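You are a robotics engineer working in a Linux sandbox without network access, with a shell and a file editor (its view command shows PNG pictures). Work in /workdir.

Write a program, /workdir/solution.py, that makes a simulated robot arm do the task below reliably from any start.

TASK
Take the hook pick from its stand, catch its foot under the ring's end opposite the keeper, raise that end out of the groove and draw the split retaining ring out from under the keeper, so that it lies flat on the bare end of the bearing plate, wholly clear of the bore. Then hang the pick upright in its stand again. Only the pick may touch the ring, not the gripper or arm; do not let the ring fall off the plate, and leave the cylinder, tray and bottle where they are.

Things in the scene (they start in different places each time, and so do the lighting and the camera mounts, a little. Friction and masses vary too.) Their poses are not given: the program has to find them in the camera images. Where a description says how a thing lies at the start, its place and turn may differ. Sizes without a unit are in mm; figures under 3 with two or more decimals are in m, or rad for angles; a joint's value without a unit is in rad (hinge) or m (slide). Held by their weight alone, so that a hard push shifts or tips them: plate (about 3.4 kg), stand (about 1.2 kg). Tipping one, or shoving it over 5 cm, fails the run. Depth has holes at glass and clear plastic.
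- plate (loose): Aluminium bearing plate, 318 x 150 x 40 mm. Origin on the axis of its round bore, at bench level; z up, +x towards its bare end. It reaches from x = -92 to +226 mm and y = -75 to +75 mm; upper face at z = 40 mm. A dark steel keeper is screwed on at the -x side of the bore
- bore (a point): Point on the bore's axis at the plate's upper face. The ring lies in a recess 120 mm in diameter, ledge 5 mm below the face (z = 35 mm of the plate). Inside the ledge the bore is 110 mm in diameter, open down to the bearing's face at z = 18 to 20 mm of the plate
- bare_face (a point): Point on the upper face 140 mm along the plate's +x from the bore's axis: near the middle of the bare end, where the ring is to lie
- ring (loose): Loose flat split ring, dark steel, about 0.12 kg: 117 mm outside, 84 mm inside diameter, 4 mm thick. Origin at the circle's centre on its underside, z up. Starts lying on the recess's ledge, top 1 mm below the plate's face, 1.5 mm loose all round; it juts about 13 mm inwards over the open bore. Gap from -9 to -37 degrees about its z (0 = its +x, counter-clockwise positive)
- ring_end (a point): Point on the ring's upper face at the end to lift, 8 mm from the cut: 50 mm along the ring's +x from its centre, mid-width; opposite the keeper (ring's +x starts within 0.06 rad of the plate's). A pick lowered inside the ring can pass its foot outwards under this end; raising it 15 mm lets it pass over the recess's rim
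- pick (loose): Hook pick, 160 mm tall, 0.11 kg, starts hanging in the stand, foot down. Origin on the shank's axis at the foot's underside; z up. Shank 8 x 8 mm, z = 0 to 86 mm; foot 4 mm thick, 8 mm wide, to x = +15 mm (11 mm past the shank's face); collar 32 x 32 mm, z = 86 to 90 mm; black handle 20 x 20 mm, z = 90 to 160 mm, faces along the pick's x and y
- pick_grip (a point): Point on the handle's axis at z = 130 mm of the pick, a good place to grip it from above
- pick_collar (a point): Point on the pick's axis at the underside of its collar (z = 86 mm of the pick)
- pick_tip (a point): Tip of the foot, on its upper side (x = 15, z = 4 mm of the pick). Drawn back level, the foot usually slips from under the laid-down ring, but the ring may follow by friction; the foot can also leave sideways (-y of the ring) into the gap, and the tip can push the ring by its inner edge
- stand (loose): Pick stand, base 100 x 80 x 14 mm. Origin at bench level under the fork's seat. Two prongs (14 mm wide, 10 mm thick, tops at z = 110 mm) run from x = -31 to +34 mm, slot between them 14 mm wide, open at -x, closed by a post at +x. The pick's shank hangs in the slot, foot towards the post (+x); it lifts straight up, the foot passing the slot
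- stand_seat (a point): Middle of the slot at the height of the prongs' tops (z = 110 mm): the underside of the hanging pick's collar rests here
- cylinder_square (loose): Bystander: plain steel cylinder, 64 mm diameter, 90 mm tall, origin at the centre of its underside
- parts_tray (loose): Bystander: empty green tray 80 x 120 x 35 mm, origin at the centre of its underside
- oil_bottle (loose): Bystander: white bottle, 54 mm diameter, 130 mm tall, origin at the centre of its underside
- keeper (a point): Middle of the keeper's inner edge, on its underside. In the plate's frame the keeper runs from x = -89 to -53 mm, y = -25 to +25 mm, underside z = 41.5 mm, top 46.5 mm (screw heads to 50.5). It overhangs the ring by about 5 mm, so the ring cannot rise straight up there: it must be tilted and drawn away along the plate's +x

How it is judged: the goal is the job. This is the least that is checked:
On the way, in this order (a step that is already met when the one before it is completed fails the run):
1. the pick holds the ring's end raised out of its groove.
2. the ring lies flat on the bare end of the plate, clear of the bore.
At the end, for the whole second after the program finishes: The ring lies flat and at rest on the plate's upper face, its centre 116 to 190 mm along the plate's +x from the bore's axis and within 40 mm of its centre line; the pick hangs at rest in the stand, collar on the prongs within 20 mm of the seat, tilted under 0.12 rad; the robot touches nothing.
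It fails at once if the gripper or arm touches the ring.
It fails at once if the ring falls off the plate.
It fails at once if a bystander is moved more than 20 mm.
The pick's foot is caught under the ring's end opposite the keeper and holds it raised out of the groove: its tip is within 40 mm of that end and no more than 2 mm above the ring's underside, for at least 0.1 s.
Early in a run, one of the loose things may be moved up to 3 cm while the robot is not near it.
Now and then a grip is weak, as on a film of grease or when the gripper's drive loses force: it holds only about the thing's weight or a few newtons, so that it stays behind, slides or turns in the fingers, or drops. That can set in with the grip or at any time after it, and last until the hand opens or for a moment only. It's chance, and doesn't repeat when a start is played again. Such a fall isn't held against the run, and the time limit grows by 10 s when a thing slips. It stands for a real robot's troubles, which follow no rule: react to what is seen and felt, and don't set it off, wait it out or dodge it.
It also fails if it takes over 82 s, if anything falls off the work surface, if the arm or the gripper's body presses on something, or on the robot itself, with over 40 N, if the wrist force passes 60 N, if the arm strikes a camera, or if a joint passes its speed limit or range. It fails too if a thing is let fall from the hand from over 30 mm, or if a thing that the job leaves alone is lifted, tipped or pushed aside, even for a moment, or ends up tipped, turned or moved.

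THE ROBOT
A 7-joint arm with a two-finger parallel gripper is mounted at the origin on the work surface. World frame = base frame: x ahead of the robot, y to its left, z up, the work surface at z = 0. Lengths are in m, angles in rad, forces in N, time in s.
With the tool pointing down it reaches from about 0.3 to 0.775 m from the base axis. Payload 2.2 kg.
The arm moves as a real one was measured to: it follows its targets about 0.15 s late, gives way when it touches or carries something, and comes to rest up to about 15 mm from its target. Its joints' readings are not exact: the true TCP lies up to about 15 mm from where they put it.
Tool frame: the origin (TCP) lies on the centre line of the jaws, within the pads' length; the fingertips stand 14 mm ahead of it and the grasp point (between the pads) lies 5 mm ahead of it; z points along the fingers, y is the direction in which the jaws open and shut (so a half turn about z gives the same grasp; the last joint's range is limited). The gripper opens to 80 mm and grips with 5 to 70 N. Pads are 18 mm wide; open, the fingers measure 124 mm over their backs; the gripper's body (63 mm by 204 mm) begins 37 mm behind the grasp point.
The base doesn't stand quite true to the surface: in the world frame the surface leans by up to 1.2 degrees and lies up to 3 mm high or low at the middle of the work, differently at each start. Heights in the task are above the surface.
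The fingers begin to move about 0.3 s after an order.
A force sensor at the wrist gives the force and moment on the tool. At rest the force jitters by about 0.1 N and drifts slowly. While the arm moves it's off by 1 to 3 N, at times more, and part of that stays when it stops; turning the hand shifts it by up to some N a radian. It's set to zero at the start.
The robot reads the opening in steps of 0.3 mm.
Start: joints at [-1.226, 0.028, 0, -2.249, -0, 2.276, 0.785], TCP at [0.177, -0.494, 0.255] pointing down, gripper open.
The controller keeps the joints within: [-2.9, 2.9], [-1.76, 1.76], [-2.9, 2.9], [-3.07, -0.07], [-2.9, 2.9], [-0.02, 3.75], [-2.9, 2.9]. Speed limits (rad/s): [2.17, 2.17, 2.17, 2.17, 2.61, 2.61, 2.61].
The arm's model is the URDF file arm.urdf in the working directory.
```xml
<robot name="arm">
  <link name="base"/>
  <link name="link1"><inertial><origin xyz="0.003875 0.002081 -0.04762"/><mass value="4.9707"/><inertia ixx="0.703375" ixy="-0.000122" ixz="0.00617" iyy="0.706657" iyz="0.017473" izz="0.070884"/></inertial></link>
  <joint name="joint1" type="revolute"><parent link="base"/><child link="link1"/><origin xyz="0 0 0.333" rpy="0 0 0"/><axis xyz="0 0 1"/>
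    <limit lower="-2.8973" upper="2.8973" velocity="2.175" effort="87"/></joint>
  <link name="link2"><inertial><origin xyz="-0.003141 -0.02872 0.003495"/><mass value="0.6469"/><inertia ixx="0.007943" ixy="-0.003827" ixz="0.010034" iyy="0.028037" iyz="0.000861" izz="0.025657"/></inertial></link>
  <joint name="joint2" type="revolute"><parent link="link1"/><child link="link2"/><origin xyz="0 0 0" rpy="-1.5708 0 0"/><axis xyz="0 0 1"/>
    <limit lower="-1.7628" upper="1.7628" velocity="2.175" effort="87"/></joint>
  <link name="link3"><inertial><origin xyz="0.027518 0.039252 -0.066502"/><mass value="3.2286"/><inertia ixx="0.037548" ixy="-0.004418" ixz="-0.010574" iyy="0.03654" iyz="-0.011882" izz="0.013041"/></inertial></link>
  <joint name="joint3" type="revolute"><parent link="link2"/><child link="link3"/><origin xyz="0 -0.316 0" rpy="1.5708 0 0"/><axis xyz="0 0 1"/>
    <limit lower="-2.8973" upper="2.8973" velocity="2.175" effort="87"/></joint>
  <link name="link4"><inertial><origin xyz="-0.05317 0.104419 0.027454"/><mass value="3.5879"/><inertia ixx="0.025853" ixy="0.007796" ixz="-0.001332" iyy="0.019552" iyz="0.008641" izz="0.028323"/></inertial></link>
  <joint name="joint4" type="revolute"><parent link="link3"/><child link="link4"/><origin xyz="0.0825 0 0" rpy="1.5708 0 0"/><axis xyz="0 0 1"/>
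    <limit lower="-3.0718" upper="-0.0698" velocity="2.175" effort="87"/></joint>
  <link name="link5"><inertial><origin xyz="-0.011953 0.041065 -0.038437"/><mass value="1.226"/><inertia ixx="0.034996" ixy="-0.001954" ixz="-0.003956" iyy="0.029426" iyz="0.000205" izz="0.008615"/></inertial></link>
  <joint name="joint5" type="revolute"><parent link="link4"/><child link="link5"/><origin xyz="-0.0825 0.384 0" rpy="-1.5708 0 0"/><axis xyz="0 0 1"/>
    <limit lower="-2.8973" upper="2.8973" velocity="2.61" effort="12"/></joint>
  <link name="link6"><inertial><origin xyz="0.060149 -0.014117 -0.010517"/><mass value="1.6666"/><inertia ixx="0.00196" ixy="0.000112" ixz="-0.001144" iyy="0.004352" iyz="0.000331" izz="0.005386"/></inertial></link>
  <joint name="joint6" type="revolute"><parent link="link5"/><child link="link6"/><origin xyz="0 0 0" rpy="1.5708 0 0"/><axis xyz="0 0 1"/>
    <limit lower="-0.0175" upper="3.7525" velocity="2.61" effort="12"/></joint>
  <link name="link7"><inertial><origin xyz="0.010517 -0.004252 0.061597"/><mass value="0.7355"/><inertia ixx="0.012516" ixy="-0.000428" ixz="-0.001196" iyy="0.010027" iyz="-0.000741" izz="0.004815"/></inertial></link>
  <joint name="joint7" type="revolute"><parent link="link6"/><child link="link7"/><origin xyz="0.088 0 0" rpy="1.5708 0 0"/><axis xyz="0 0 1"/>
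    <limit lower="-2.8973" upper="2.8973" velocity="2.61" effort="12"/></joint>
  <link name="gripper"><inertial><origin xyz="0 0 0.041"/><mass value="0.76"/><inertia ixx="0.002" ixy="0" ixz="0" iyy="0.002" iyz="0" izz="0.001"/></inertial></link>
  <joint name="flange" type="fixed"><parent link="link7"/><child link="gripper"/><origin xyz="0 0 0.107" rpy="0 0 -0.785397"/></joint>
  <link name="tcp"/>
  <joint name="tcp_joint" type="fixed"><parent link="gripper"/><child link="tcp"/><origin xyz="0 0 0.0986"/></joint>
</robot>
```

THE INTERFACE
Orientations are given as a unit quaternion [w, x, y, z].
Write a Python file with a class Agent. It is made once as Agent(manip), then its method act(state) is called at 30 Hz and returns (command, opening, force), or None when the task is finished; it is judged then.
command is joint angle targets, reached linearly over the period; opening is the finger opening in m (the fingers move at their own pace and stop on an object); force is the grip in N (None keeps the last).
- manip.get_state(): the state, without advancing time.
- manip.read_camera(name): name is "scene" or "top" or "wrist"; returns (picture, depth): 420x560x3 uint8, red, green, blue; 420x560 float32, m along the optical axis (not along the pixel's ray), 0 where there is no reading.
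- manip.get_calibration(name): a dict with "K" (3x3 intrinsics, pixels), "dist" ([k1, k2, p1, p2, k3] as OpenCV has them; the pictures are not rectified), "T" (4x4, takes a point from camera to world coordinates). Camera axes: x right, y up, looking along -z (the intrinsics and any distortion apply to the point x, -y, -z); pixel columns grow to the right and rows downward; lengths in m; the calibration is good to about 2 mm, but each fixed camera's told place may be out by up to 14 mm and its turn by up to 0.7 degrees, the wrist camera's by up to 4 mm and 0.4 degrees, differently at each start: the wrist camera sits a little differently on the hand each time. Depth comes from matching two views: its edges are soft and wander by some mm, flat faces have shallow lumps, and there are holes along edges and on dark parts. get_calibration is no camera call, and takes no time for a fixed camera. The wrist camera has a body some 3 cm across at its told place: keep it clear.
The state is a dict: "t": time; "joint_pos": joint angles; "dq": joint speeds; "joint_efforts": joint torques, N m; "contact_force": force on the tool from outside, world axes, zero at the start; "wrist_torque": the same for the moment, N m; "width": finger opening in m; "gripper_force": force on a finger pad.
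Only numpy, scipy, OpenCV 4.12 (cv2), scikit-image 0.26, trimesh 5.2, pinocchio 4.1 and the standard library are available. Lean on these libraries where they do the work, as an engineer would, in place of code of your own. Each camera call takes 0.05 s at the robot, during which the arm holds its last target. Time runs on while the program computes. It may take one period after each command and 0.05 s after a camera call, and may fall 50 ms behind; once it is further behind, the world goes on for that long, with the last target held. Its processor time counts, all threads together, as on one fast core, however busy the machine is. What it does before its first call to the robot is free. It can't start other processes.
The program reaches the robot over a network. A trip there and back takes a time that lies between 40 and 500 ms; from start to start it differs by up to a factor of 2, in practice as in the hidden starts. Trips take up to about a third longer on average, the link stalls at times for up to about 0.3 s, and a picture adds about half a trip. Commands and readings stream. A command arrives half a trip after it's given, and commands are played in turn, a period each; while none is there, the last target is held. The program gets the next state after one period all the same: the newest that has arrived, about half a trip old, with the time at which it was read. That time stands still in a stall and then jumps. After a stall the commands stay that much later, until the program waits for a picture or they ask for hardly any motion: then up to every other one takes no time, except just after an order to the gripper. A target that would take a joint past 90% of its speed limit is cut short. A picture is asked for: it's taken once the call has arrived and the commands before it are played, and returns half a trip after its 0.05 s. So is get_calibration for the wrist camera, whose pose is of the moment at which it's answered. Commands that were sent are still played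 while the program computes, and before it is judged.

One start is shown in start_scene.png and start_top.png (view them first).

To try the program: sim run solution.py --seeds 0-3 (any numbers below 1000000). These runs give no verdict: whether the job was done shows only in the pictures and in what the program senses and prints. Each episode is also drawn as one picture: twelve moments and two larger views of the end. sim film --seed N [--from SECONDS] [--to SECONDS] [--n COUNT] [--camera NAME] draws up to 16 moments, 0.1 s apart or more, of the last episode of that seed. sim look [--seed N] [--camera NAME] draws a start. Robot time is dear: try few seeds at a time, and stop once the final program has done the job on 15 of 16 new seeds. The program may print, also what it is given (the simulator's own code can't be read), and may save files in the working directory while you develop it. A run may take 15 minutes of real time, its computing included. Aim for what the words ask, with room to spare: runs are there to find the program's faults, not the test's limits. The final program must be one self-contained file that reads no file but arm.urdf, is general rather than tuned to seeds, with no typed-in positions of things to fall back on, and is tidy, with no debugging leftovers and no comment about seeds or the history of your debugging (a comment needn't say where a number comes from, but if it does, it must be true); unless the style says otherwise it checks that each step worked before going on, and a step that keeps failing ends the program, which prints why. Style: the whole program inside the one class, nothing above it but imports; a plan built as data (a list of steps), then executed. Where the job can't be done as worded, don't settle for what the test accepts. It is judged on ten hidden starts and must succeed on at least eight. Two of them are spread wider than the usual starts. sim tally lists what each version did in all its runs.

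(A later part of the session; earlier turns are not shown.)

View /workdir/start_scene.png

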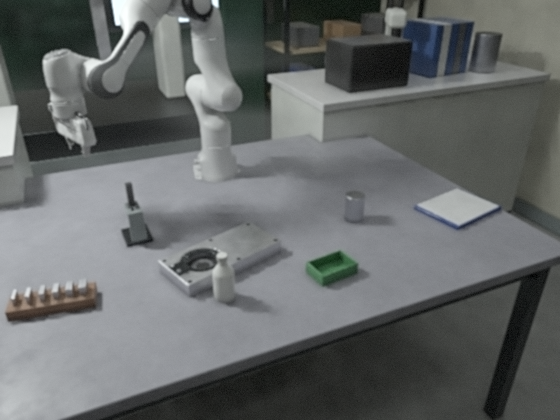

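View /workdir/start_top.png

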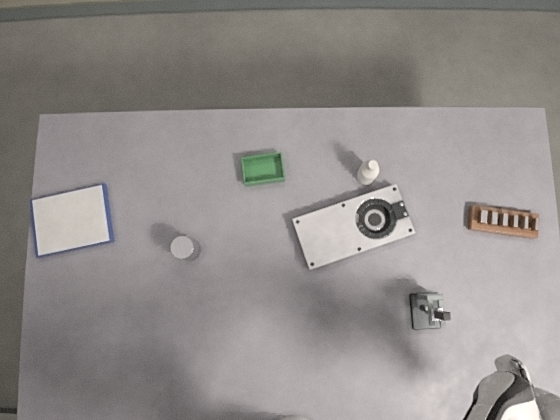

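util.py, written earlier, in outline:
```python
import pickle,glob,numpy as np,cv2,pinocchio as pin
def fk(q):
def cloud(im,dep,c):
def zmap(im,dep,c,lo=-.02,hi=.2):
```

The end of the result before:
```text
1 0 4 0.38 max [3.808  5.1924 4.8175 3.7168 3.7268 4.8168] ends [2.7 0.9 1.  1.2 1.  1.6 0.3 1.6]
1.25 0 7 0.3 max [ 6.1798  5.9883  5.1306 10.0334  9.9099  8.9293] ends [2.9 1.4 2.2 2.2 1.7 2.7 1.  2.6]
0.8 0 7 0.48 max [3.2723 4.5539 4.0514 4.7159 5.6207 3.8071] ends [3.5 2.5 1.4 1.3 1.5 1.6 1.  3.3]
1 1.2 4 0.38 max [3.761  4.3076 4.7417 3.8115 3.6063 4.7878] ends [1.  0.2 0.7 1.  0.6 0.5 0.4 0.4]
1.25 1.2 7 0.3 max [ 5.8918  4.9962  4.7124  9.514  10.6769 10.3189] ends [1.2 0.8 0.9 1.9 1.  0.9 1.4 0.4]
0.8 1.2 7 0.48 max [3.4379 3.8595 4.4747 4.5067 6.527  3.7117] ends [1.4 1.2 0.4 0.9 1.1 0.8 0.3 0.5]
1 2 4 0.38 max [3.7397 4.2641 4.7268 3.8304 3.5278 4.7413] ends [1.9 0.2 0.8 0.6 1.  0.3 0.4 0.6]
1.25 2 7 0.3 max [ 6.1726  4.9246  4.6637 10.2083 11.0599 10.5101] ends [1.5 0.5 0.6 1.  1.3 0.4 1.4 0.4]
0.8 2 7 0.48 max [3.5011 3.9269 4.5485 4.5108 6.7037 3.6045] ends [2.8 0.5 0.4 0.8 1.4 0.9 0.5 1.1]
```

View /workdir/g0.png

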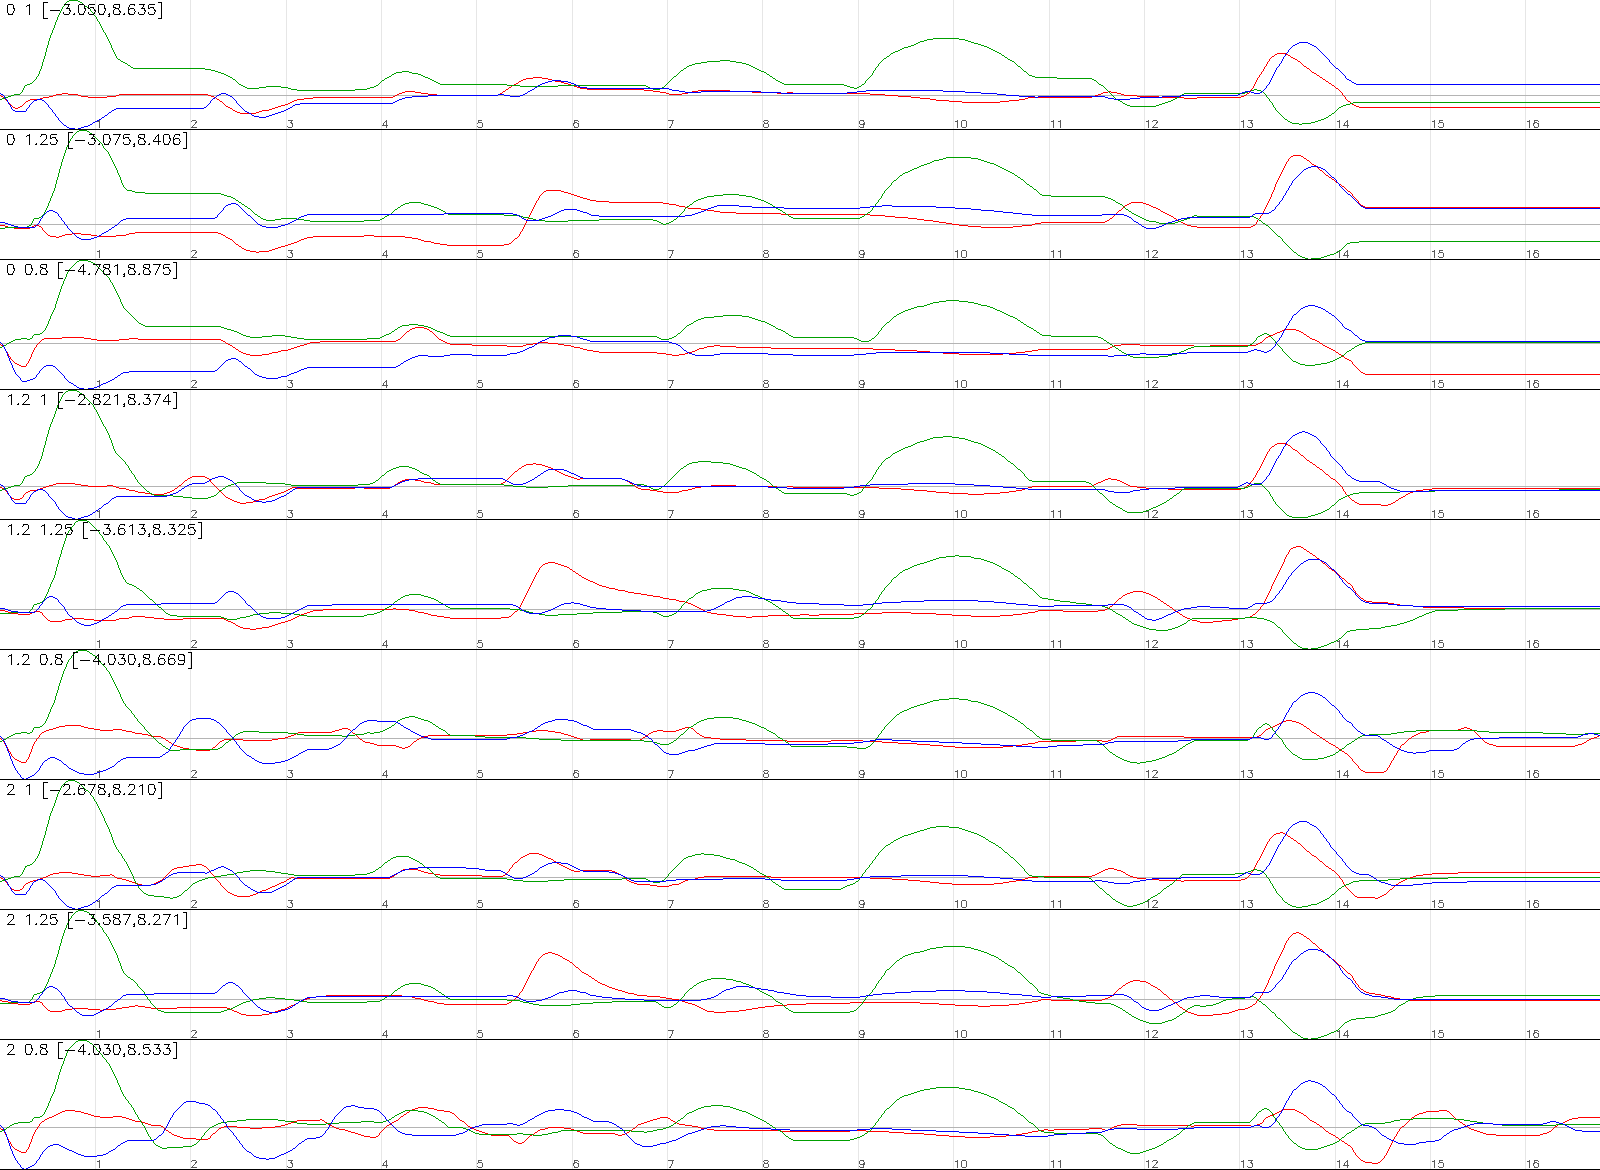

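```bash
cd /workdir; cat > head.txt <<'E'
import collections
import types

import cv2
import numpy as np
import pinocchio as pin
from scipy import ndimage, optimize


class Agent:
    """Draws a split retaining ring out of its bore with a hook pick and hangs the pick up again.

    The top camera finds the things roughly; every contact is placed with the wrist camera,
    which sees the held pick and its target in the same picture. Steps are generators that
    yield once per control period. Lengths are in m, angles in rad.
    """

    DT = 1 / 30

    # Arm
    Q_LOW = np.array([-2.84, -1.70, -2.84, -3.01, -2.84, 0.04, -2.84])
    Q_HIGH = np.array([2.84, 1.70, 2.84, -0.13, 2.84, 3.69, 2.84])
    JOINT_SHARE = np.array([1, 1, 0.15, 1, 1, 1, 1])
    TASK_STIFFNESS = (750, 750, 750, 15, 15, 15)
    JOINT_STIFFNESS = (40, 30, 50, 25, 35, 25, 10)
    FRICTION = np.array([0.55, 1.1, 0.55, 0.82, 0.7, 0.83, 0.42])
    SAG = 2.7  # N at the flange that the arm's own gravity compensation misses
    DEAD_BAND = np.array([0.0003] * 3 + [0.004] * 3)
    ERROR_CAP = np.array([0.005] * 3 + [0.02] * 3)
    TRIM_GAIN = 1.3

    # Things, as boxes (low corner, high corner) in their own frames
    PICK = np.array([[(-10, -10, 90), (10, 10, 160)], [(-16, -16, 86), (16, 16, 90)],
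                     [(-4, -4, 0), (4, 4, 86)], [(-4, -4, 0), (15, 4, 4)]]) / 1000
    STAND = np.array([[(-31, 7, 100), (34, 21, 110)], [(-31, -21, 100), (34, -7, 110)],
                      [(34, -24, 14), (50, 24, 110)]]) / 1000
    PLATE = np.array([[(-92, -75, 0), (226, 75, 40)]]) / 1000
    KEEPER = np.array([[(-89, -25, 40), (-53, 25, 50.5)]]) / 1000
    FACE, RECESS = 0.040, 0.060
    RING_OUTER, RING_INNER, RING_THICK = 0.0585, 0.042, 0.004
    GAP_MIDDLE = np.radians(-23)
    HANGING = 0.024  # height of the hanging pick's foot
    PICK_WEIGHT = 1.1

    class Failed(Exception):
        """A step did not work; it may be tried again."""

E
cat > see.txt <<'E'
    # ------------------------------------------------------------------ pictures

    def view(self, name, picture, depth, calibration, camera):
        """A picture with a world point for each pixel."""
        if name not in self.rays:
            pixels = np.mgrid[:depth.shape[1], :depth.shape[0]].T.astype(float)
            flat = cv2.undistortPoints(pixels.reshape(-1, 1, 2), calibration["K"], calibration["dist"])
            rays = np.c_[flat[:, 0, 0], -flat[:, 0, 1], -np.ones(len(flat))]
            self.rays[name] = rays.reshape(*depth.shape, 3).astype(np.float32)
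        points = (self.rays[name] * depth[..., None]) @ camera[:3, :3].T + camera[:3, 3]
        grey = cv2.cvtColor(picture, cv2.COLOR_RGB2GRAY).astype(np.float32)
        return types.SimpleNamespace(grey=grey, depth=depth, points=points, valid=depth > 0, camera=camera,
                                     K=calibration["K"], dist=calibration["dist"])

    def sample(self, view, points):
        """Brightness at the pixels of world points, and whether the points are in plain sight."""
        p = self.local(view.camera, points.reshape(-1, 3))
        x, y = p[:, 0] / -p[:, 2], p[:, 1] / p[:, 2]
        stretch = 1 + view.dist[0] * (x * x + y * y) + view.dist[1] * (x * x + y * y) ** 2
        at = [view.K[1, 1] * y * stretch + view.K[1, 2], view.K[0, 0] * x * stretch + view.K[0, 2]]
        grey = ndimage.map_coordinates(view.grey, at, order=1)
        depth = ndimage.map_coordinates(cv2.medianBlur(view.depth, 5), at, order=0)
        return grey.reshape(points.shape[:-1]), (depth > -p[:, 2] - 0.009).reshape(points.shape[:-1])

    @staticmethod
    def thin(points, count):
        return points[np.linspace(0, len(points) - 1, min(count, len(points))).astype(int)]

    def level(self, points, bands):
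        """Frame of the nearly level plane that most of the points lie on."""
        if len(points) < 200:
            raise self.Failed("too little of a flat face is in sight")
        points = self.thin(points, 4000)
        A = np.c_[points[:, :2], np.ones(len(points))]
        plane = np.array([0, 0, np.median(points[:, 2])])
        for band in bands:
            near = np.abs(points[:, 2] - A @ plane) < band
            plane = np.linalg.lstsq(A[near], points[near, 2], rcond=None)[0]
        return self.pose(z=plane[2], roll=np.arctan(plane[1]), pitch=-np.arctan(plane[0]))

    def bench(self, view):
        points = view.points[::4, ::4][view.valid[::4, ::4]]
        return self.level(points[np.abs(points[:, 2]) < 0.03], (0.015, 0.008, 0.005, 0.003))

    @staticmethod
    def distance(boxes, points):
        """Signed distance of points from a body made of boxes, and its gradient."""
        arm = points[:, None] - boxes.mean(1)
        beyond = np.abs(arm) - (boxes[:, 1] - boxes[:, 0]) / 2
        outside = np.maximum(beyond, 0)
        each = np.sqrt((outside ** 2).sum(2)) + np.minimum(beyond.max(2), 0)
        nearest = np.arange(len(points)), each.argmin(1)
        d, beyond = each[nearest], beyond[nearest]
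        slope = np.where(d[:, None] > 0, outside[nearest] / np.maximum(d, 1e-9)[:, None],
                         np.eye(3)[beyond.argmax(1)])
        return d, slope * np.sign(arm[nearest])

    def fit(self, boxes, frame, points, free, scales=(0.006, 0.003, 0.0015, 0.001), rounds=4):
        """Move a body along the free axes of its frame onto the points; gives the pose and its support."""
        free = list(free)
        for scale in np.repeat(scales, rounds):
            p = self.local(frame, points)
            d, slope = self.distance(boxes, p)
            J = np.c_[slope, np.cross(p, slope)][:, free]
            weight = (np.abs(d) < 5 * scale) / (1 + (d / scale) ** 2)
            damping = np.diag(np.array([0.5] * 3 + [2e-4] * 3)[free])
            step = np.zeros(6)
            step[free] = np.linalg.solve((J.T * weight) @ J + damping, J.T @ (weight * d))
            frame = frame @ self.shifted(np.eye(4), step)
        return frame, np.mean(np.abs(self.distance(boxes, self.local(frame, points))[0]) < 0.002)

    def scenery(self, view):
        """Pixels with a depth that are on neither the hand nor the pick it holds."""
        keep = view.valid & (view.depth > 0.06)
        keep &= (view.points - view.tool[:3, 3]) @ view.tool[:3, 2] > 0.02
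        if self.holding:
            p = self.local(view.tool @ self.work, view.points)
            width = np.where(p[..., 2] > 0.075, 0.021, 0.008)
            keep &= ~((np.abs(p[..., 1]) < width) & (p[..., 0] > -width) & (p[..., 2] > -0.002)
                      & (p[..., 0] < np.where(p[..., 2] < 0.008, 0.018, width)))
        return keep

    # ------------------------------------------------------------------ finding things

    def find_from_above(self, view):
        """Rough poses of the plate and the stand, and the points of all that stands on the bench."""
        bench = self.bench(view)
        p = self.local(bench, view.points)
        height, reach = p[..., 2], np.hypot(p[..., 0], p[..., 1])
        arm = ndimage.binary_dilation(view.valid & (height > 0.21), iterations=8)
        area = view.valid & (p[..., 0] > 0.1) & (reach > 0.25) & (reach < 0.92) & ~arm

        def blobs(mask, least):
            labels, count = ndimage.label(mask)
            return [labels == k + 1 for k in np.flatnonzero(np.bincount(labels.ravel())[1:] >= least)]

        plates = []
        for blob in blobs(ndimage.binary_opening(area & (np.abs(height - self.FACE) < 0.011), iterations=2), 1500):
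            (x, y), size, angle = cv2.minAreaRect(p[blob][:, :2].astype(np.float32))
            frame = self.pose(x, y, yaw=np.radians(angle) + np.pi / 2 * (size[0] < size[1]))
            hollow = ndimage.binary_fill_holes(ndimage.binary_closing(blob, iterations=3)) & ~blob & view.valid
            if hollow.any():
                bore_side = np.median(self.local(frame, p[hollow])[:, 0])
                frame = frame @ self.pose(yaw=np.pi * (bore_side > 0)) @ self.pose(-self.PLATE[0, :, 0].mean())
                plates.append((np.abs(np.sort(size) - (0.150, 0.318)).sum(), frame))
        if not plates or min(misfit for misfit, _ in plates) > 0.08:
            raise self.Failed("the plate is not in sight")
        plate = bench @ min(plates, key=lambda c: c[0])[1]

        # The stand is the tall thing with a dark base and a dark handle.
        dark = view.grey < 0.65 * np.median(view.grey[area])
        stands = []
        for blob in blobs(ndimage.binary_closing(area & (height > 0.095), iterations=2), 20):
            blob &= area & (height > 0.095)
            middle = np.median(p[blob][:, :2], axis=0)
            around = area & (np.hypot(p[..., 0] - middle[0], p[..., 1] - middle[1]) < 0.06)
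            score = np.sum(around & dark & (height > 0.008) & (height < 0.022)) + 5 * np.sum(blob & (height > 0.145))
            stands.append((score, middle))
        if not stands:
            raise self.Failed("the stand is not in sight")
        stand = bench @ self.pose(*max(stands, key=lambda c: c[0])[1])
        return plate, stand, view.points[area & (height > 0.02)]

    def find_stand(self, view, guess):
        """The stand's pose from a wrist picture; the guess's place, but not its turn, is used."""
        bench = self.bench(view)
        near = bench @ self.pose(*self.local(bench, guess[:3, 3])[:2])
        points = view.points[self.scenery(view)]
        p = self.local(near, points)
        close = np.hypot(p[:, 0], p[:, 1]) < 0.10
        fork = self.thin(p[close & (np.abs(p[:, 2] - 0.110) < 0.002)], 300)
        if len(fork) < 100:
            raise self.Failed("the stand's fork is not in sight")
        # Try every turn and place: fork points count for it, the bench seen through the fork against it.
        through = p[p[:, 2] < 0.03][::7]
        eye = self.local(near, view.camera[:3, 3])
        through = eye + (through - eye) * ((eye[2] - 0.110) / (eye[2] - through[:, 2]))[:, None]
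        cell, cells = 0.002, 121
        votes = np.zeros((cells, cells), np.float32)
        for cloud, vote in ((through, -1), (p[close & (np.abs(p[:, 2] - 0.110) < 0.002)], 1)):
            at = np.round(cloud[:, :2] / cell).astype(int) + cells // 2
            at = at[((at >= 0) & (at < cells)).all(1)]
            votes[at[:, 0], at[:, 1]] = vote
        grid = (np.mgrid[-29:30, -29:30].reshape(2, -1).T * cell)
        shape = self.distance(self.STAND, np.c_[grid, np.full(len(grid), 0.105)])[0].reshape(59, 59) < 0
        best = []
        for yaw in np.radians(np.arange(0, 360, 8)):
            kernel = ndimage.rotate(shape.astype(np.float32), np.degrees(yaw), reshape=False, order=1)
            score = cv2.filter2D(votes, -1, kernel, borderType=cv2.BORDER_CONSTANT)
            best.append((score.max(), yaw, np.unravel_index(score.argmax(), score.shape)))
        _, yaw, at = max(best, key=lambda c: c[0])
        stand = near @ self.pose(*((np.array(at) - cells // 2) * cell), yaw=yaw)
        p = self.local(stand, points)
        mine = (p[:, 2] > 0.03) & (p[:, 2] < 0.112) & (self.distance_box(self.STAND, p) < 0.008)
        stand, support = self.fit(self.STAND, stand, self.thin(points[mine], 2500), (0, 1, 2, 5), (0.003, 0.002, 0.0015))
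        if support < 0.7:
            raise self.Failed("the stand's shape is not recognised")
        return stand

    @staticmethod
    def distance_box(boxes, points):
        """How far points lie outside the box around a body, along the worst axis."""
        return np.maximum(boxes[:, 0].min(0) - points, points - boxes[:, 1].max(0)).max(-1)

    def find_hanging_pick(self, view, stand):
        """The pose of the pick if it hangs in the stand, else None."""
        points = view.points[self.scenery(view)]
        p = self.local(stand, points)
        handle = (np.abs(p[:, 0]) < 0.045) & (np.abs(p[:, 1]) < 0.03) & (p[:, 2] > 0.118) & (p[:, 2] < 0.195)
        if handle.sum() < 300:
            return None
        middle = np.percentile(p[handle, :2], (10, 90), axis=0).mean(0)
        start = stand @ self.pose(*middle, self.HANGING)
        pick, support = self.fit(self.PICK, start, self.thin(points[handle], 1500), (0, 1, 2, 5))
        return pick if support > 0.7 else None

    def trace_circle(self, view, frame, radius, spread):
        """Centre, in the frame's xy plane, of a dark disc on a bright face; and the share of its edge found."""
        angles = np.linspace(0, 2 * np.pi, 120, endpoint=False)
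        rays = np.c_[np.cos(angles), np.sin(angles), 0 * angles]
        radii = radius + np.arange(-spread, spread, 0.00025)
        grey, seen = self.sample(view, (rays[:, None] * radii[:, None]) @ frame[:3, :3].T + frame[:3, 3])
        rise = ndimage.gaussian_filter1d(grey, 2, axis=1, order=1)
        good = seen.all(1) & (rise.max(1) > 0.4 * np.percentile(rise.max(1), 75))
        if good.sum() < 20:
            return np.zeros(2), 0.0
        edge = rays[good, :2] * radii[rise.argmax(1)[good], None]
        circle = optimize.least_squares(lambda c: np.linalg.norm(edge - c, axis=1) - radius, (0, 0),
                                        loss="cauchy", f_scale=0.0006)
        return circle.x, np.sum(np.abs(circle.fun) < 0.0015) / len(angles)

    def find_plate(self, view, guess):
        """The plate's pose from a wrist picture that shows its bore."""
        points = view.points[self.scenery(view)]
        p = self.local(guess, points)
        over = np.maximum(self.PLATE[0, 0, :2] - p[:, :2], p[:, :2] - self.PLATE[0, 1, :2]).max(1)
        face = self.level(points[(over < -0.005) & (np.abs(p[:, 2] - self.FACE) < 0.018)
                                 & (np.hypot(p[:, 0], p[:, 1]) > 0.068)], (0.008, 0.003, 0.002, 0.0015))
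        start = np.linalg.inv(face) @ guess
        plate = face @ self.pose(start[0, 3], start[1, 3], -self.FACE, yaw=np.arctan2(start[1, 0], start[0, 0]))
        top = self.pose(z=self.FACE)

        # Look for the dark disc of the recess.
        cell = 0.002
        grid = np.mgrid[-60:61, -60:61, 0:1].reshape(3, -1).T * cell
        frame = plate @ top
        grey, seen = (a.reshape(121, 121).astype(np.float32) for a in self.sample(view, grid @ frame[:3, :3].T + frame[:3, 3]))
        radius = np.hypot(*np.mgrid[-34:35, -34:35]) * cell
        means = []
        for low, high in ((0.061, 0.067), (0.048, 0.058)):
            band = ((radius > low) & (radius < high)).astype(np.float32)
            means.append(cv2.filter2D(grey * seen, -1, band) / (cv2.filter2D(seen, -1, band) + 0.05 * band.sum()))
        contrast = (means[0] - means[1])[32:89, 32:89]
        plate = plate @ self.pose(*((np.array(np.unravel_index(contrast.argmax(), contrast.shape)) - 28) * cell))
        for spread in (0.006, 0.003):
            centre, share = self.trace_circle(view, plate @ top, self.RECESS, spread)
            plate = plate @ self.pose(*centre)
        if share < 0.3:
            raise self.Failed("the bore is not recognised")

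        # Turn the outline about the bore until it covers the face.
        p = self.local(plate, points)
        p = self.thin(p[(np.abs(p[:, 2] - self.FACE) < 0.002) & (np.hypot(p[:, 0], p[:, 1]) > 0.08)], 6000)
        turns = np.arange(-0.3, 0.3, 0.004)
        across = np.abs(np.outer(np.cos(turns), p[:, 1]) - np.outer(np.sin(turns), p[:, 0]))
        spill = (np.clip(across - 0.072, 0, 0.008) ** 2).sum(1)
        return plate @ self.pose(yaw=turns[spill.argmin()])
E
cat > t2.py <<'E'
from util import *
import time
exec(open('head.txt').read()+open('core.txt').read()+open('see.txt').read())
a=Agent();a.rays={};a.holding=False
def proj(v,P):
    p=a.local(v.camera,P)*[1,-1,-1];return cv2.projectPoints(p,np.zeros(3),np.zeros(3),v.K,v.dist)[0][:,0]
def draw(im,v,boxes,T,col):
    for lo,hi in boxes:
        C=np.array([[x,y,z] for x in(lo[0],hi[0]) for y in(lo[1],hi[1]) for z in(lo[2],hi[2])]);u=proj(v,C@T[:3,:3].T+T[:3,3])
        for i in range(8):
            for b in(1,2,4):
                if not i&b: cv2.line(im,tuple((u[i]*16).astype(int)),tuple((u[i|b]*16).astype(int)),col,1,cv2.LINE_AA,4)
def circ(im,v,T,r,z,col):
    t=np.linspace(0,6.283,80);u=proj(v,np.c_[r*np.cos(t),r*np.sin(t),z+0*t]@T[:3,:3].T+T[:3,3]);cv2.polylines(im,[(u*16).astype(np.int32)],True,col,1,cv2.LINE_AA,4)
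def s(T): return np.round(np.r_[T[:3,3]*1000,np.degrees(pin.rpy.matrixToRpy(T[:3,:3]))],1)
if __name__=='__main__':
  for fn in sorted(glob.glob('data/p0_*')):
    d=pickle.load(open(fn,'rb'))['top'];t=time.time();pl,st,_=a.find_from_above(a.view('top',*d,d[2]['T']));print(s(pl),s(st),time.time()-t)
  ims=[]
  for fn in sorted(glob.glob('data/p1_*')):
    log,shots=pickle.load(open(fn,'rb'))
    d=shots[0];pl,st,_=a.find_from_above(a.view('top',*d[1:4],d[3]['T']));print(s(pl),s(st))
    for i,d in enumerate(shots[1:7]):
        t=time.time();v=a.view('wrist',*d[1:4],d[3]['T']);v.tool=fk(d[4]['joint_pos']);im=d[1][...,::-1].copy()
        if i<4:
            S=a.find_stand(v,st);t1=time.time();P=a.find_hanging_pick(v,S);print(s(S),s(P),s(np.linalg.inv(S)@P),round(t1-t,3),round(time.time()-t1,3));draw(im,v,a.STAND,S,(0,0,255));draw(im,v,a.PICK,P,(0,255,0))
        else:
            P=a.find_plate(v,pl@a.pose(.02,-.02,yaw=.1));print(s(P),time.time()-t);draw(im,v,a.PLATE,P,(0,0,255));circ(im,v,P,.06,.04,(0,255,0));draw(im,v,a.KEEPER,P,(0,0,255))
        if i in(0,1,5):ims.append(im)
  cv2.imwrite('m.png',np.vstack([np.hstack(ims[:3]),np.hstack(ims[3:])]))
E
OMP_NUM_THREADS=1 python3 t2.py
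```

View /workdir/m.png

```text
[ 525.7 -196.9    3.8    0.5   -0.6   70.7] [ 462.6 -428.3    1.     0.8    0.2    0. ] 0.3069641590118408
[575.1 -23.2  10.4  -0.2  -1.   75.1] [468.6 312.9  14.9   0.9  -0.5   0. ] 0.15974998474121094
[555.3  74.3 -13.4   1.   -0.8 106.3] [ 480.6 -291.8  -15.2    0.5    1.2    0. ] 0.1555643081665039
[ 525.7 -196.9    3.8    0.5   -0.6   70.7] [ 462.6 -428.3    1.     0.8    0.2    0. ]
[ 448.9 -446.3    6.9   -0.5   -0.3  -25.6] [ 453.9 -446.4   31.    -0.5   -0.3  -25.4] [ 4.7  1.9 24.1 -0.   0.   0.2] 0.44 0.081
[ 450.5 -444.1    6.6   -0.4   -0.4  -26.7] [ 455.2 -444.9   30.8   -0.4   -0.4  -24.9] [ 4.7  1.2 24.2  0.  -0.   1.8] 0.31 0.078
[ 449.8 -443.5    6.6   -0.4   -0.4  -27.1] [ 455.  -444.7   30.7   -0.4   -0.3  -25. ] [ 5.3  1.1 24.1 -0.  -0.   2.1] 0.303 0.057
[ 450.1 -443.6    6.6   -0.4   -0.4  -26.4] [ 455.3 -444.5   30.8   -0.4   -0.4  -24.7] [ 5.1  1.4 24.1 -0.  -0.   1.7] 0.269 0.068
[ 523.9 -214.4    8.3   -0.6    0.1   73. ] 0.21591591835021973
[ 524.4 -212.1    8.1   -0.7    0.    73.2] 0.20136165618896484
[575.1 -23.2  10.4  -0.2  -1.   75.1] [468.6 312.9  14.9   0.9  -0.5   0. ]
[457.5 315.3   9.4   1.   -1.4 -18.5] [461.6 314.6  33.4   1.1  -1.4 -21. ] [ 4.7  1.1 23.8  0.   0.  -2.5] 0.275 0.067
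[455.9 316.9   9.3   1.1  -1.4 -18.2] [460.1 316.6  33.3   1.1  -1.3 -19.6] [ 4.6  1.5 23.9  0.   0.  -1.4] 0.322 0.074
[455.9 317.6   9.4   1.1  -1.3 -19.3] [460.1 316.8  33.4   1.1  -1.3 -18.7] [ 4.8  1.1 23.9  0.  -0.   0.6] 0.298 0.064
[455.7 317.5   9.5   1.1  -1.3 -19. ] [460.2 317.   33.6   1.2  -1.3 -19.6] [ 5.   1.4 23.9  0.   0.  -0.6] 0.255 0.058
[571.4 -38.5   5.1  -1.5  -0.5  75.3] 0.14313888549804688
[570.4 -36.5   4.9  -1.5  -0.6  75.7] 0.16941165924072266
```

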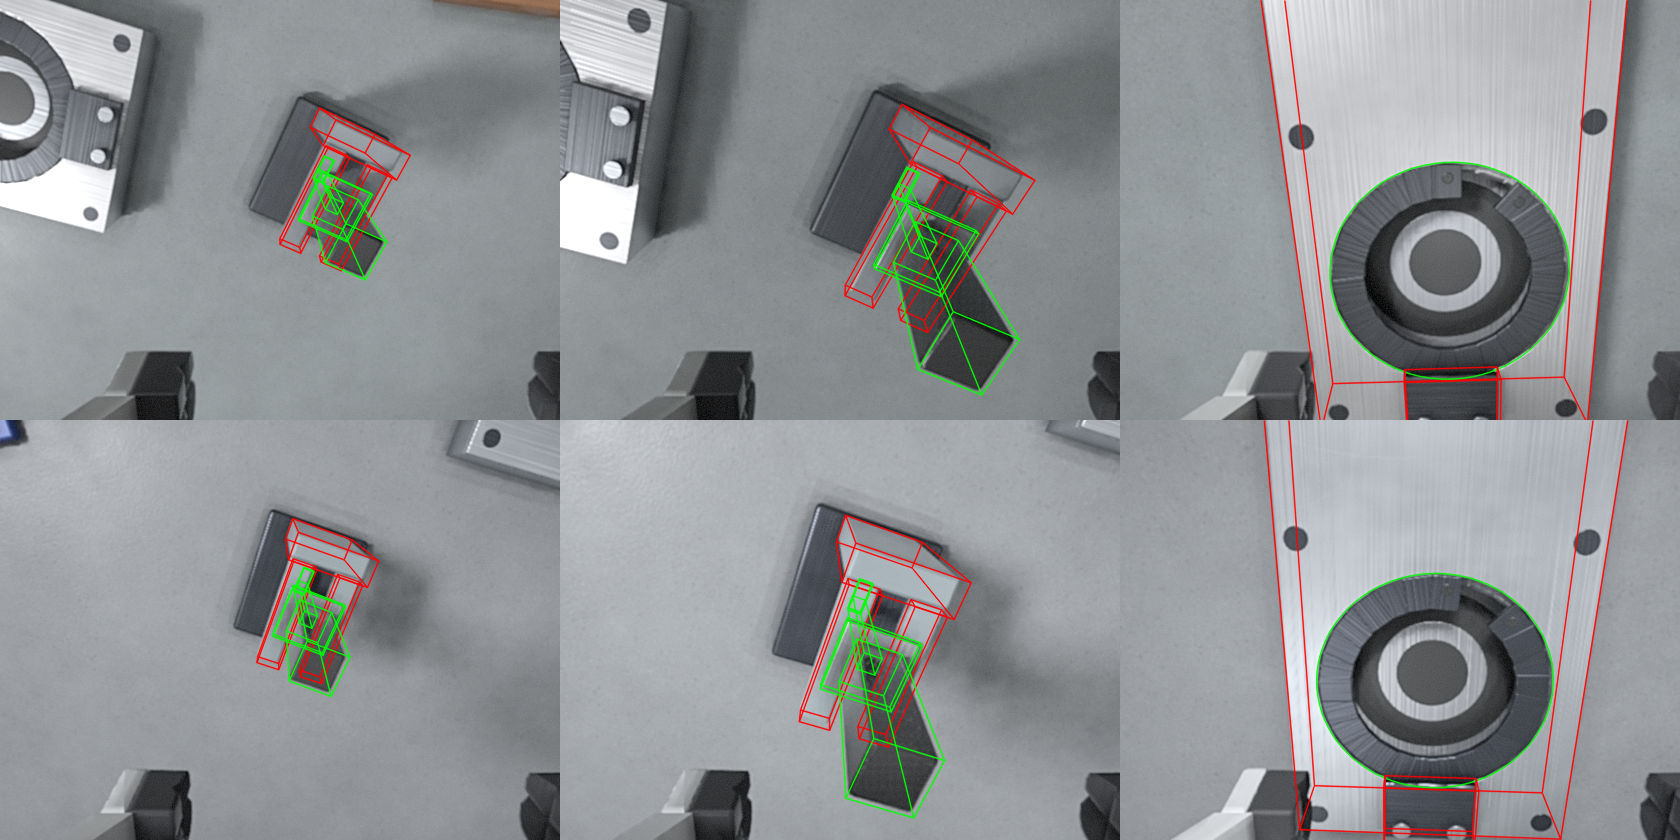

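```bash
cd /workdir; python3 - <<'E'
s=open('see.txt').read()
s=s.replace('''        points = (self.rays[name] * depth[..., None]) @ camera[:3, :3].T + camera[:3, 3]
        grey = cv2.cvtColor(picture, cv2.COLOR_RGB2GRAY).astype(np.float32)
        return types.SimpleNamespace(grey=grey, depth=depth, points=points, valid=depth > 0, camera=camera,
                                     K=calibration["K"], dist=calibration["dist"])
''','''        return types.SimpleNamespace(
            points=cv2.transform(self.rays[name] * depth[..., None], camera[:3]), valid=depth > 0,
            grey=cv2.cvtColor(picture, cv2.COLOR_RGB2GRAY).astype(np.float32), depth=cv2.medianBlur(depth, 5),
            camera=camera, K=calibration["K"], dist=calibration["dist"])
''')
s=s.replace('cv2.medianBlur(view.depth, 5), at','view.depth, at')
s=s.replace("ndimage.rotate(shape.astype(np.float32), np.degrees(yaw), reshape=False, order=1)","cv2.warpAffine(shape.astype(np.float32), cv2.getRotationMatrix2D((29, 29), np.degrees(yaw), 1), (59, 59))")
a=s.index('    def scenery');b=s.index('    # ------------------------------------------------------------------ finding')
s=s[:a]+'''    def outline(self, view, boxes, frame):
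        """Points on a body's edges that the camera can see, and the direction across each in the picture."""
        points, along = [], []
        for k, box in enumerate(boxes):
            for axis, a, b in np.ndindex(3, 2, 2):
                span = np.arange(box[0, axis] + 0.001, box[1, axis] - 0.0005, 0.002)
                line = np.empty((len(span), 3))
                line[:, axis], line[:, axis - 1], line[:, axis - 2] = span, box[a, axis - 1], box[b, axis - 2]
                line = line[self.distance(np.delete(boxes, k, 0), line)[0] > 0.0003]
                points.append(line)
                along.append(np.tile(np.eye(3)[axis], (len(line), 1)))
        points, along = np.vstack(points), np.vstack(along)
        ray = self.local(frame, view.camera[:3, 3]) - points
        ray /= np.linalg.norm(ray, axis=1)[:, None]
        hits = (boxes - points[:, None, None]) / (ray[:, None, None] + 1e-12)
        enter, leave = hits.min(2).max(2), hits.max(2).min(2)
        across = np.cross(ray, along)
        length = np.linalg.norm(across, axis=1)
        keep = ~(leave > np.maximum(enter, 0) + 0.0005).any(1) & (length > 0.1)
        keep &= (view.points is not None)
        grey_at = points @ frame[:3, :3].T + frame[:3, 3]
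        keep &= self.sample(view, grey_at)[1] | self.sample(view, grey_at, blank=True)[1]
        return points[keep], across[keep] / length[keep, None], np.minimum(length[keep] ** 2 * 2, 1)

    def sharpen(self, view, boxes, frame, points, free):
        """Refine a body's pose on the picture's edges, which are truer than the depth's."""
        free = list(free)
        edge, across, trust = self.outline(view, boxes, frame)
        for spread in (0.003, 0.002, 0.0015, 0.001):
            steps = np.linspace(-spread, spread, 25)
            probes = edge[:, None] + across[:, None] * steps[:, None]
            grey = self.sample(view, probes @ frame[:3, :3].T + frame[:3, 3])[0]
            rise = np.abs(np.gradient(np.log(grey + 20), steps, axis=1)) * (1 - 0.6 * (steps / spread) ** 2)
            gap = steps[rise.argmax(1)]
            strength = trust * np.clip(rise.max(1) / 150, 0, 1) ** 2
            p = self.local(frame, points)
            d, slope = self.distance(boxes, p)
            J = np.vstack([np.c_[across, np.cross(edge, across)], np.c_[slope, np.cross(p, slope)]])[:, free]
            misfit = np.r_[gap, d]
            prior = np.r_[strength, np.full(len(d), 60 / max(len(d), 60))]
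            damping = np.diag(np.array([0.1] * 3 + [1e-4] * 3)[free])
            step = np.zeros(6)
            for _ in range(3):
                weight = prior / (1 + ((misfit - J @ step[free]) / (spread / 2.5)) ** 2)
                step[free] = np.linalg.solve((J.T * weight) @ J + damping, J.T @ (weight * misfit))
            frame = frame @ self.shifted(np.eye(4), step)
        return frame

    def scenery(self, view):
        """Points of a wrist picture that are on neither the hand nor the pick it holds."""
        points = view.points[::2, ::2][view.valid[::2, ::2]]
        p = self.local(view.tool, points)
        points = points[(p[:, 2] > 0.02) | (np.abs(p[:, 0]) > 0.02)]
        if self.holding:
            p = self.local(view.tool @ self.work, points)
            near = self.distance_box(self.PICK, p) < 0.006
            near[near] = self.distance(self.PICK, p[near])[0] < 0.004
            points = points[~near]
        return points

'''+s[b:]
s=s.replace('''        keep &= (view.points is not None)
        grey_at = points @ frame[:3, :3].T + frame[:3, 3]
        keep &= self.sample(view, grey_at)[1] | self.sample(view, grey_at, blank=True)[1]
''','''        keep &= self.sample(view, points @ frame[:3, :3].T + frame[:3, 3])[1]
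''')
s=s.replace('''        depth = ndimage.map_coordinates(view.depth, at, order=0)
        return grey.reshape(points.shape[:-1]), (depth > -p[:, 2] - 0.009).reshape(points.shape[:-1])''','''        depth = ndimage.map_coordinates(view.depth, at, order=0, cval=-1)
        seen = (depth == 0) | (depth > -p[:, 2] - 0.009)
        return grey.reshape(points.shape[:-1]), seen.reshape(points.shape[:-1])''')
s=s.replace('view.points[self.scenery(view)]','self.scenery(view)').replace('p[p[:, 2] < 0.03][::7]','p[p[:, 2] < 0.03]')
s=s.replace('''        stand, support = self.fit(self.STAND, stand, self.thin(points[mine], 2500), (0, 1, 2, 5), (0.003, 0.002, 0.0015))''','''        points = self.thin(points[mine], 1000)
        stand, support = self.fit(self.STAND, stand, points, (0, 1, 2, 5), (0.003, 0.0015))''')
s=s.replace('''recognised")
        return stand''','''recognised")
        return self.sharpen(view, self.STAND, stand, points, (0, 1, 2, 5))''')
s=s.replace('''        pick, support = self.fit(self.PICK, start, self.thin(points[handle], 1500), (0, 1, 2, 5))
        return pick if''','''        points = self.thin(points[handle], 600)
        pick, support = self.fit(self.PICK, start, points, (0, 1, 2, 5))
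        return self.sharpen(view, self.PICK[:2], pick, points, (0, 1, 2, 5)) if''').replace('handle.sum() < 300','handle.sum() < 100')
open('see.txt','w').write(s)
h=open('head.txt').read()
h=h.replace('[(34, -24, 14), (50, 24, 110)]','[(30, -22, 14), (46, 22, 110)]').replace('(34, 21','(30, 21').replace('(34, -7','(30, -7')
open('head.txt','w').write(h)
t=open('t2.py').read().replace("if i in(0,1,5):ims.append(im)","if i in(1,2):ims.append(cv2.resize(im[60:410,200:500],None,fx=2,fy=2,interpolation=cv2.INTER_CUBIC))").replace('ims[:3]','ims[:2]').replace('ims[3:]','ims[2:]')
open('t2.py','w').write(t)
E
OMP_NUM_THREADS=1 python3 t2.py
```

View /workdir/m.png

```text
[ 525.7 -196.9    3.8    0.5   -0.6   70.7] [ 462.6 -428.3    1.     0.8    0.2    0. ] 0.2324357032775879
[575.1 -23.2  10.4  -0.2  -1.   75.1] [468.6 312.9  14.9   0.9  -0.5   0. ] 0.15028786659240723
[555.3  74.3 -13.4   1.   -0.8 106.3] [ 480.6 -291.8  -15.2    0.5    1.2    0. ] 0.13706088066101074
[ 525.7 -196.9    3.8    0.5   -0.6   70.7] [ 462.6 -428.3    1.     0.8    0.2    0. ]
[ 455.7 -446.6    6.8   -0.5   -0.3  -25.5] [ 453.6 -446.3   30.6   -0.5   -0.3  -26.3] [-1.9 -0.8 23.9  0.   0.  -0.8] 0.284 0.052
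[ 454.1 -444.9    6.4   -0.4   -0.3  -24.4] [ 454.7 -444.6   30.5   -0.4   -0.4  -25.6] [ 0.6  0.3 24.1  0.   0.  -1.3] 0.22 0.038
[ 455.4 -444.8    6.4   -0.4   -0.3  -25.3] [ 454.7 -444.6   30.3   -0.4   -0.3  -25.5] [-0.6 -0.3 23.9  0.   0.  -0.2] 0.166 0.053
[ 455.  -444.7    6.4   -0.4   -0.4  -24.8] [ 454.9 -444.4   30.5   -0.4   -0.4  -26.6] [-0.1  0.  24.1  0.   0.  -1.8] 0.187 0.044
[ 523.9 -214.5    8.3   -0.6    0.1   73. ] 0.12971162796020508
[ 524.4 -212.     8.1   -0.7    0.    73.2] 0.10185980796813965
[575.1 -23.2  10.4  -0.2  -1.   75.1] [468.6 312.9  14.9   0.9  -0.5   0. ]
[462.  316.3   9.5   1.   -1.4 -17.5] [461.9 315.   33.1   1.   -1.4 -18.1] [ 0.9 -0.8 23.6  0.   0.  -0.5] 0.204 0.052
[460.2 317.6   9.3   1.1  -1.4 -17.5] [460.1 316.5  32.9   1.1  -1.4 -17. ] [ 0.7 -0.7 23.6 -0.  -0.   0.5] 0.206 0.053
[460.2 317.7   9.5   1.1  -1.4 -17.7] [460.  316.6  33.1   1.1  -1.4 -16.9] [ 0.7 -0.7 23.7  0.   0.   0.8] 0.205 0.052
[460.  317.9   9.6   1.1  -1.4 -17.5] [460.1 317.   33.2   1.1  -1.3 -18.6] [ 0.9 -0.3 23.6  0.   0.  -1.1] 0.207 0.052
[571.4 -38.5   5.1  -1.5  -0.5  75.3] 0.08530116081237793
[570.4 -36.5   4.9  -1.5  -0.6  75.5] 0.09233403205871582
```

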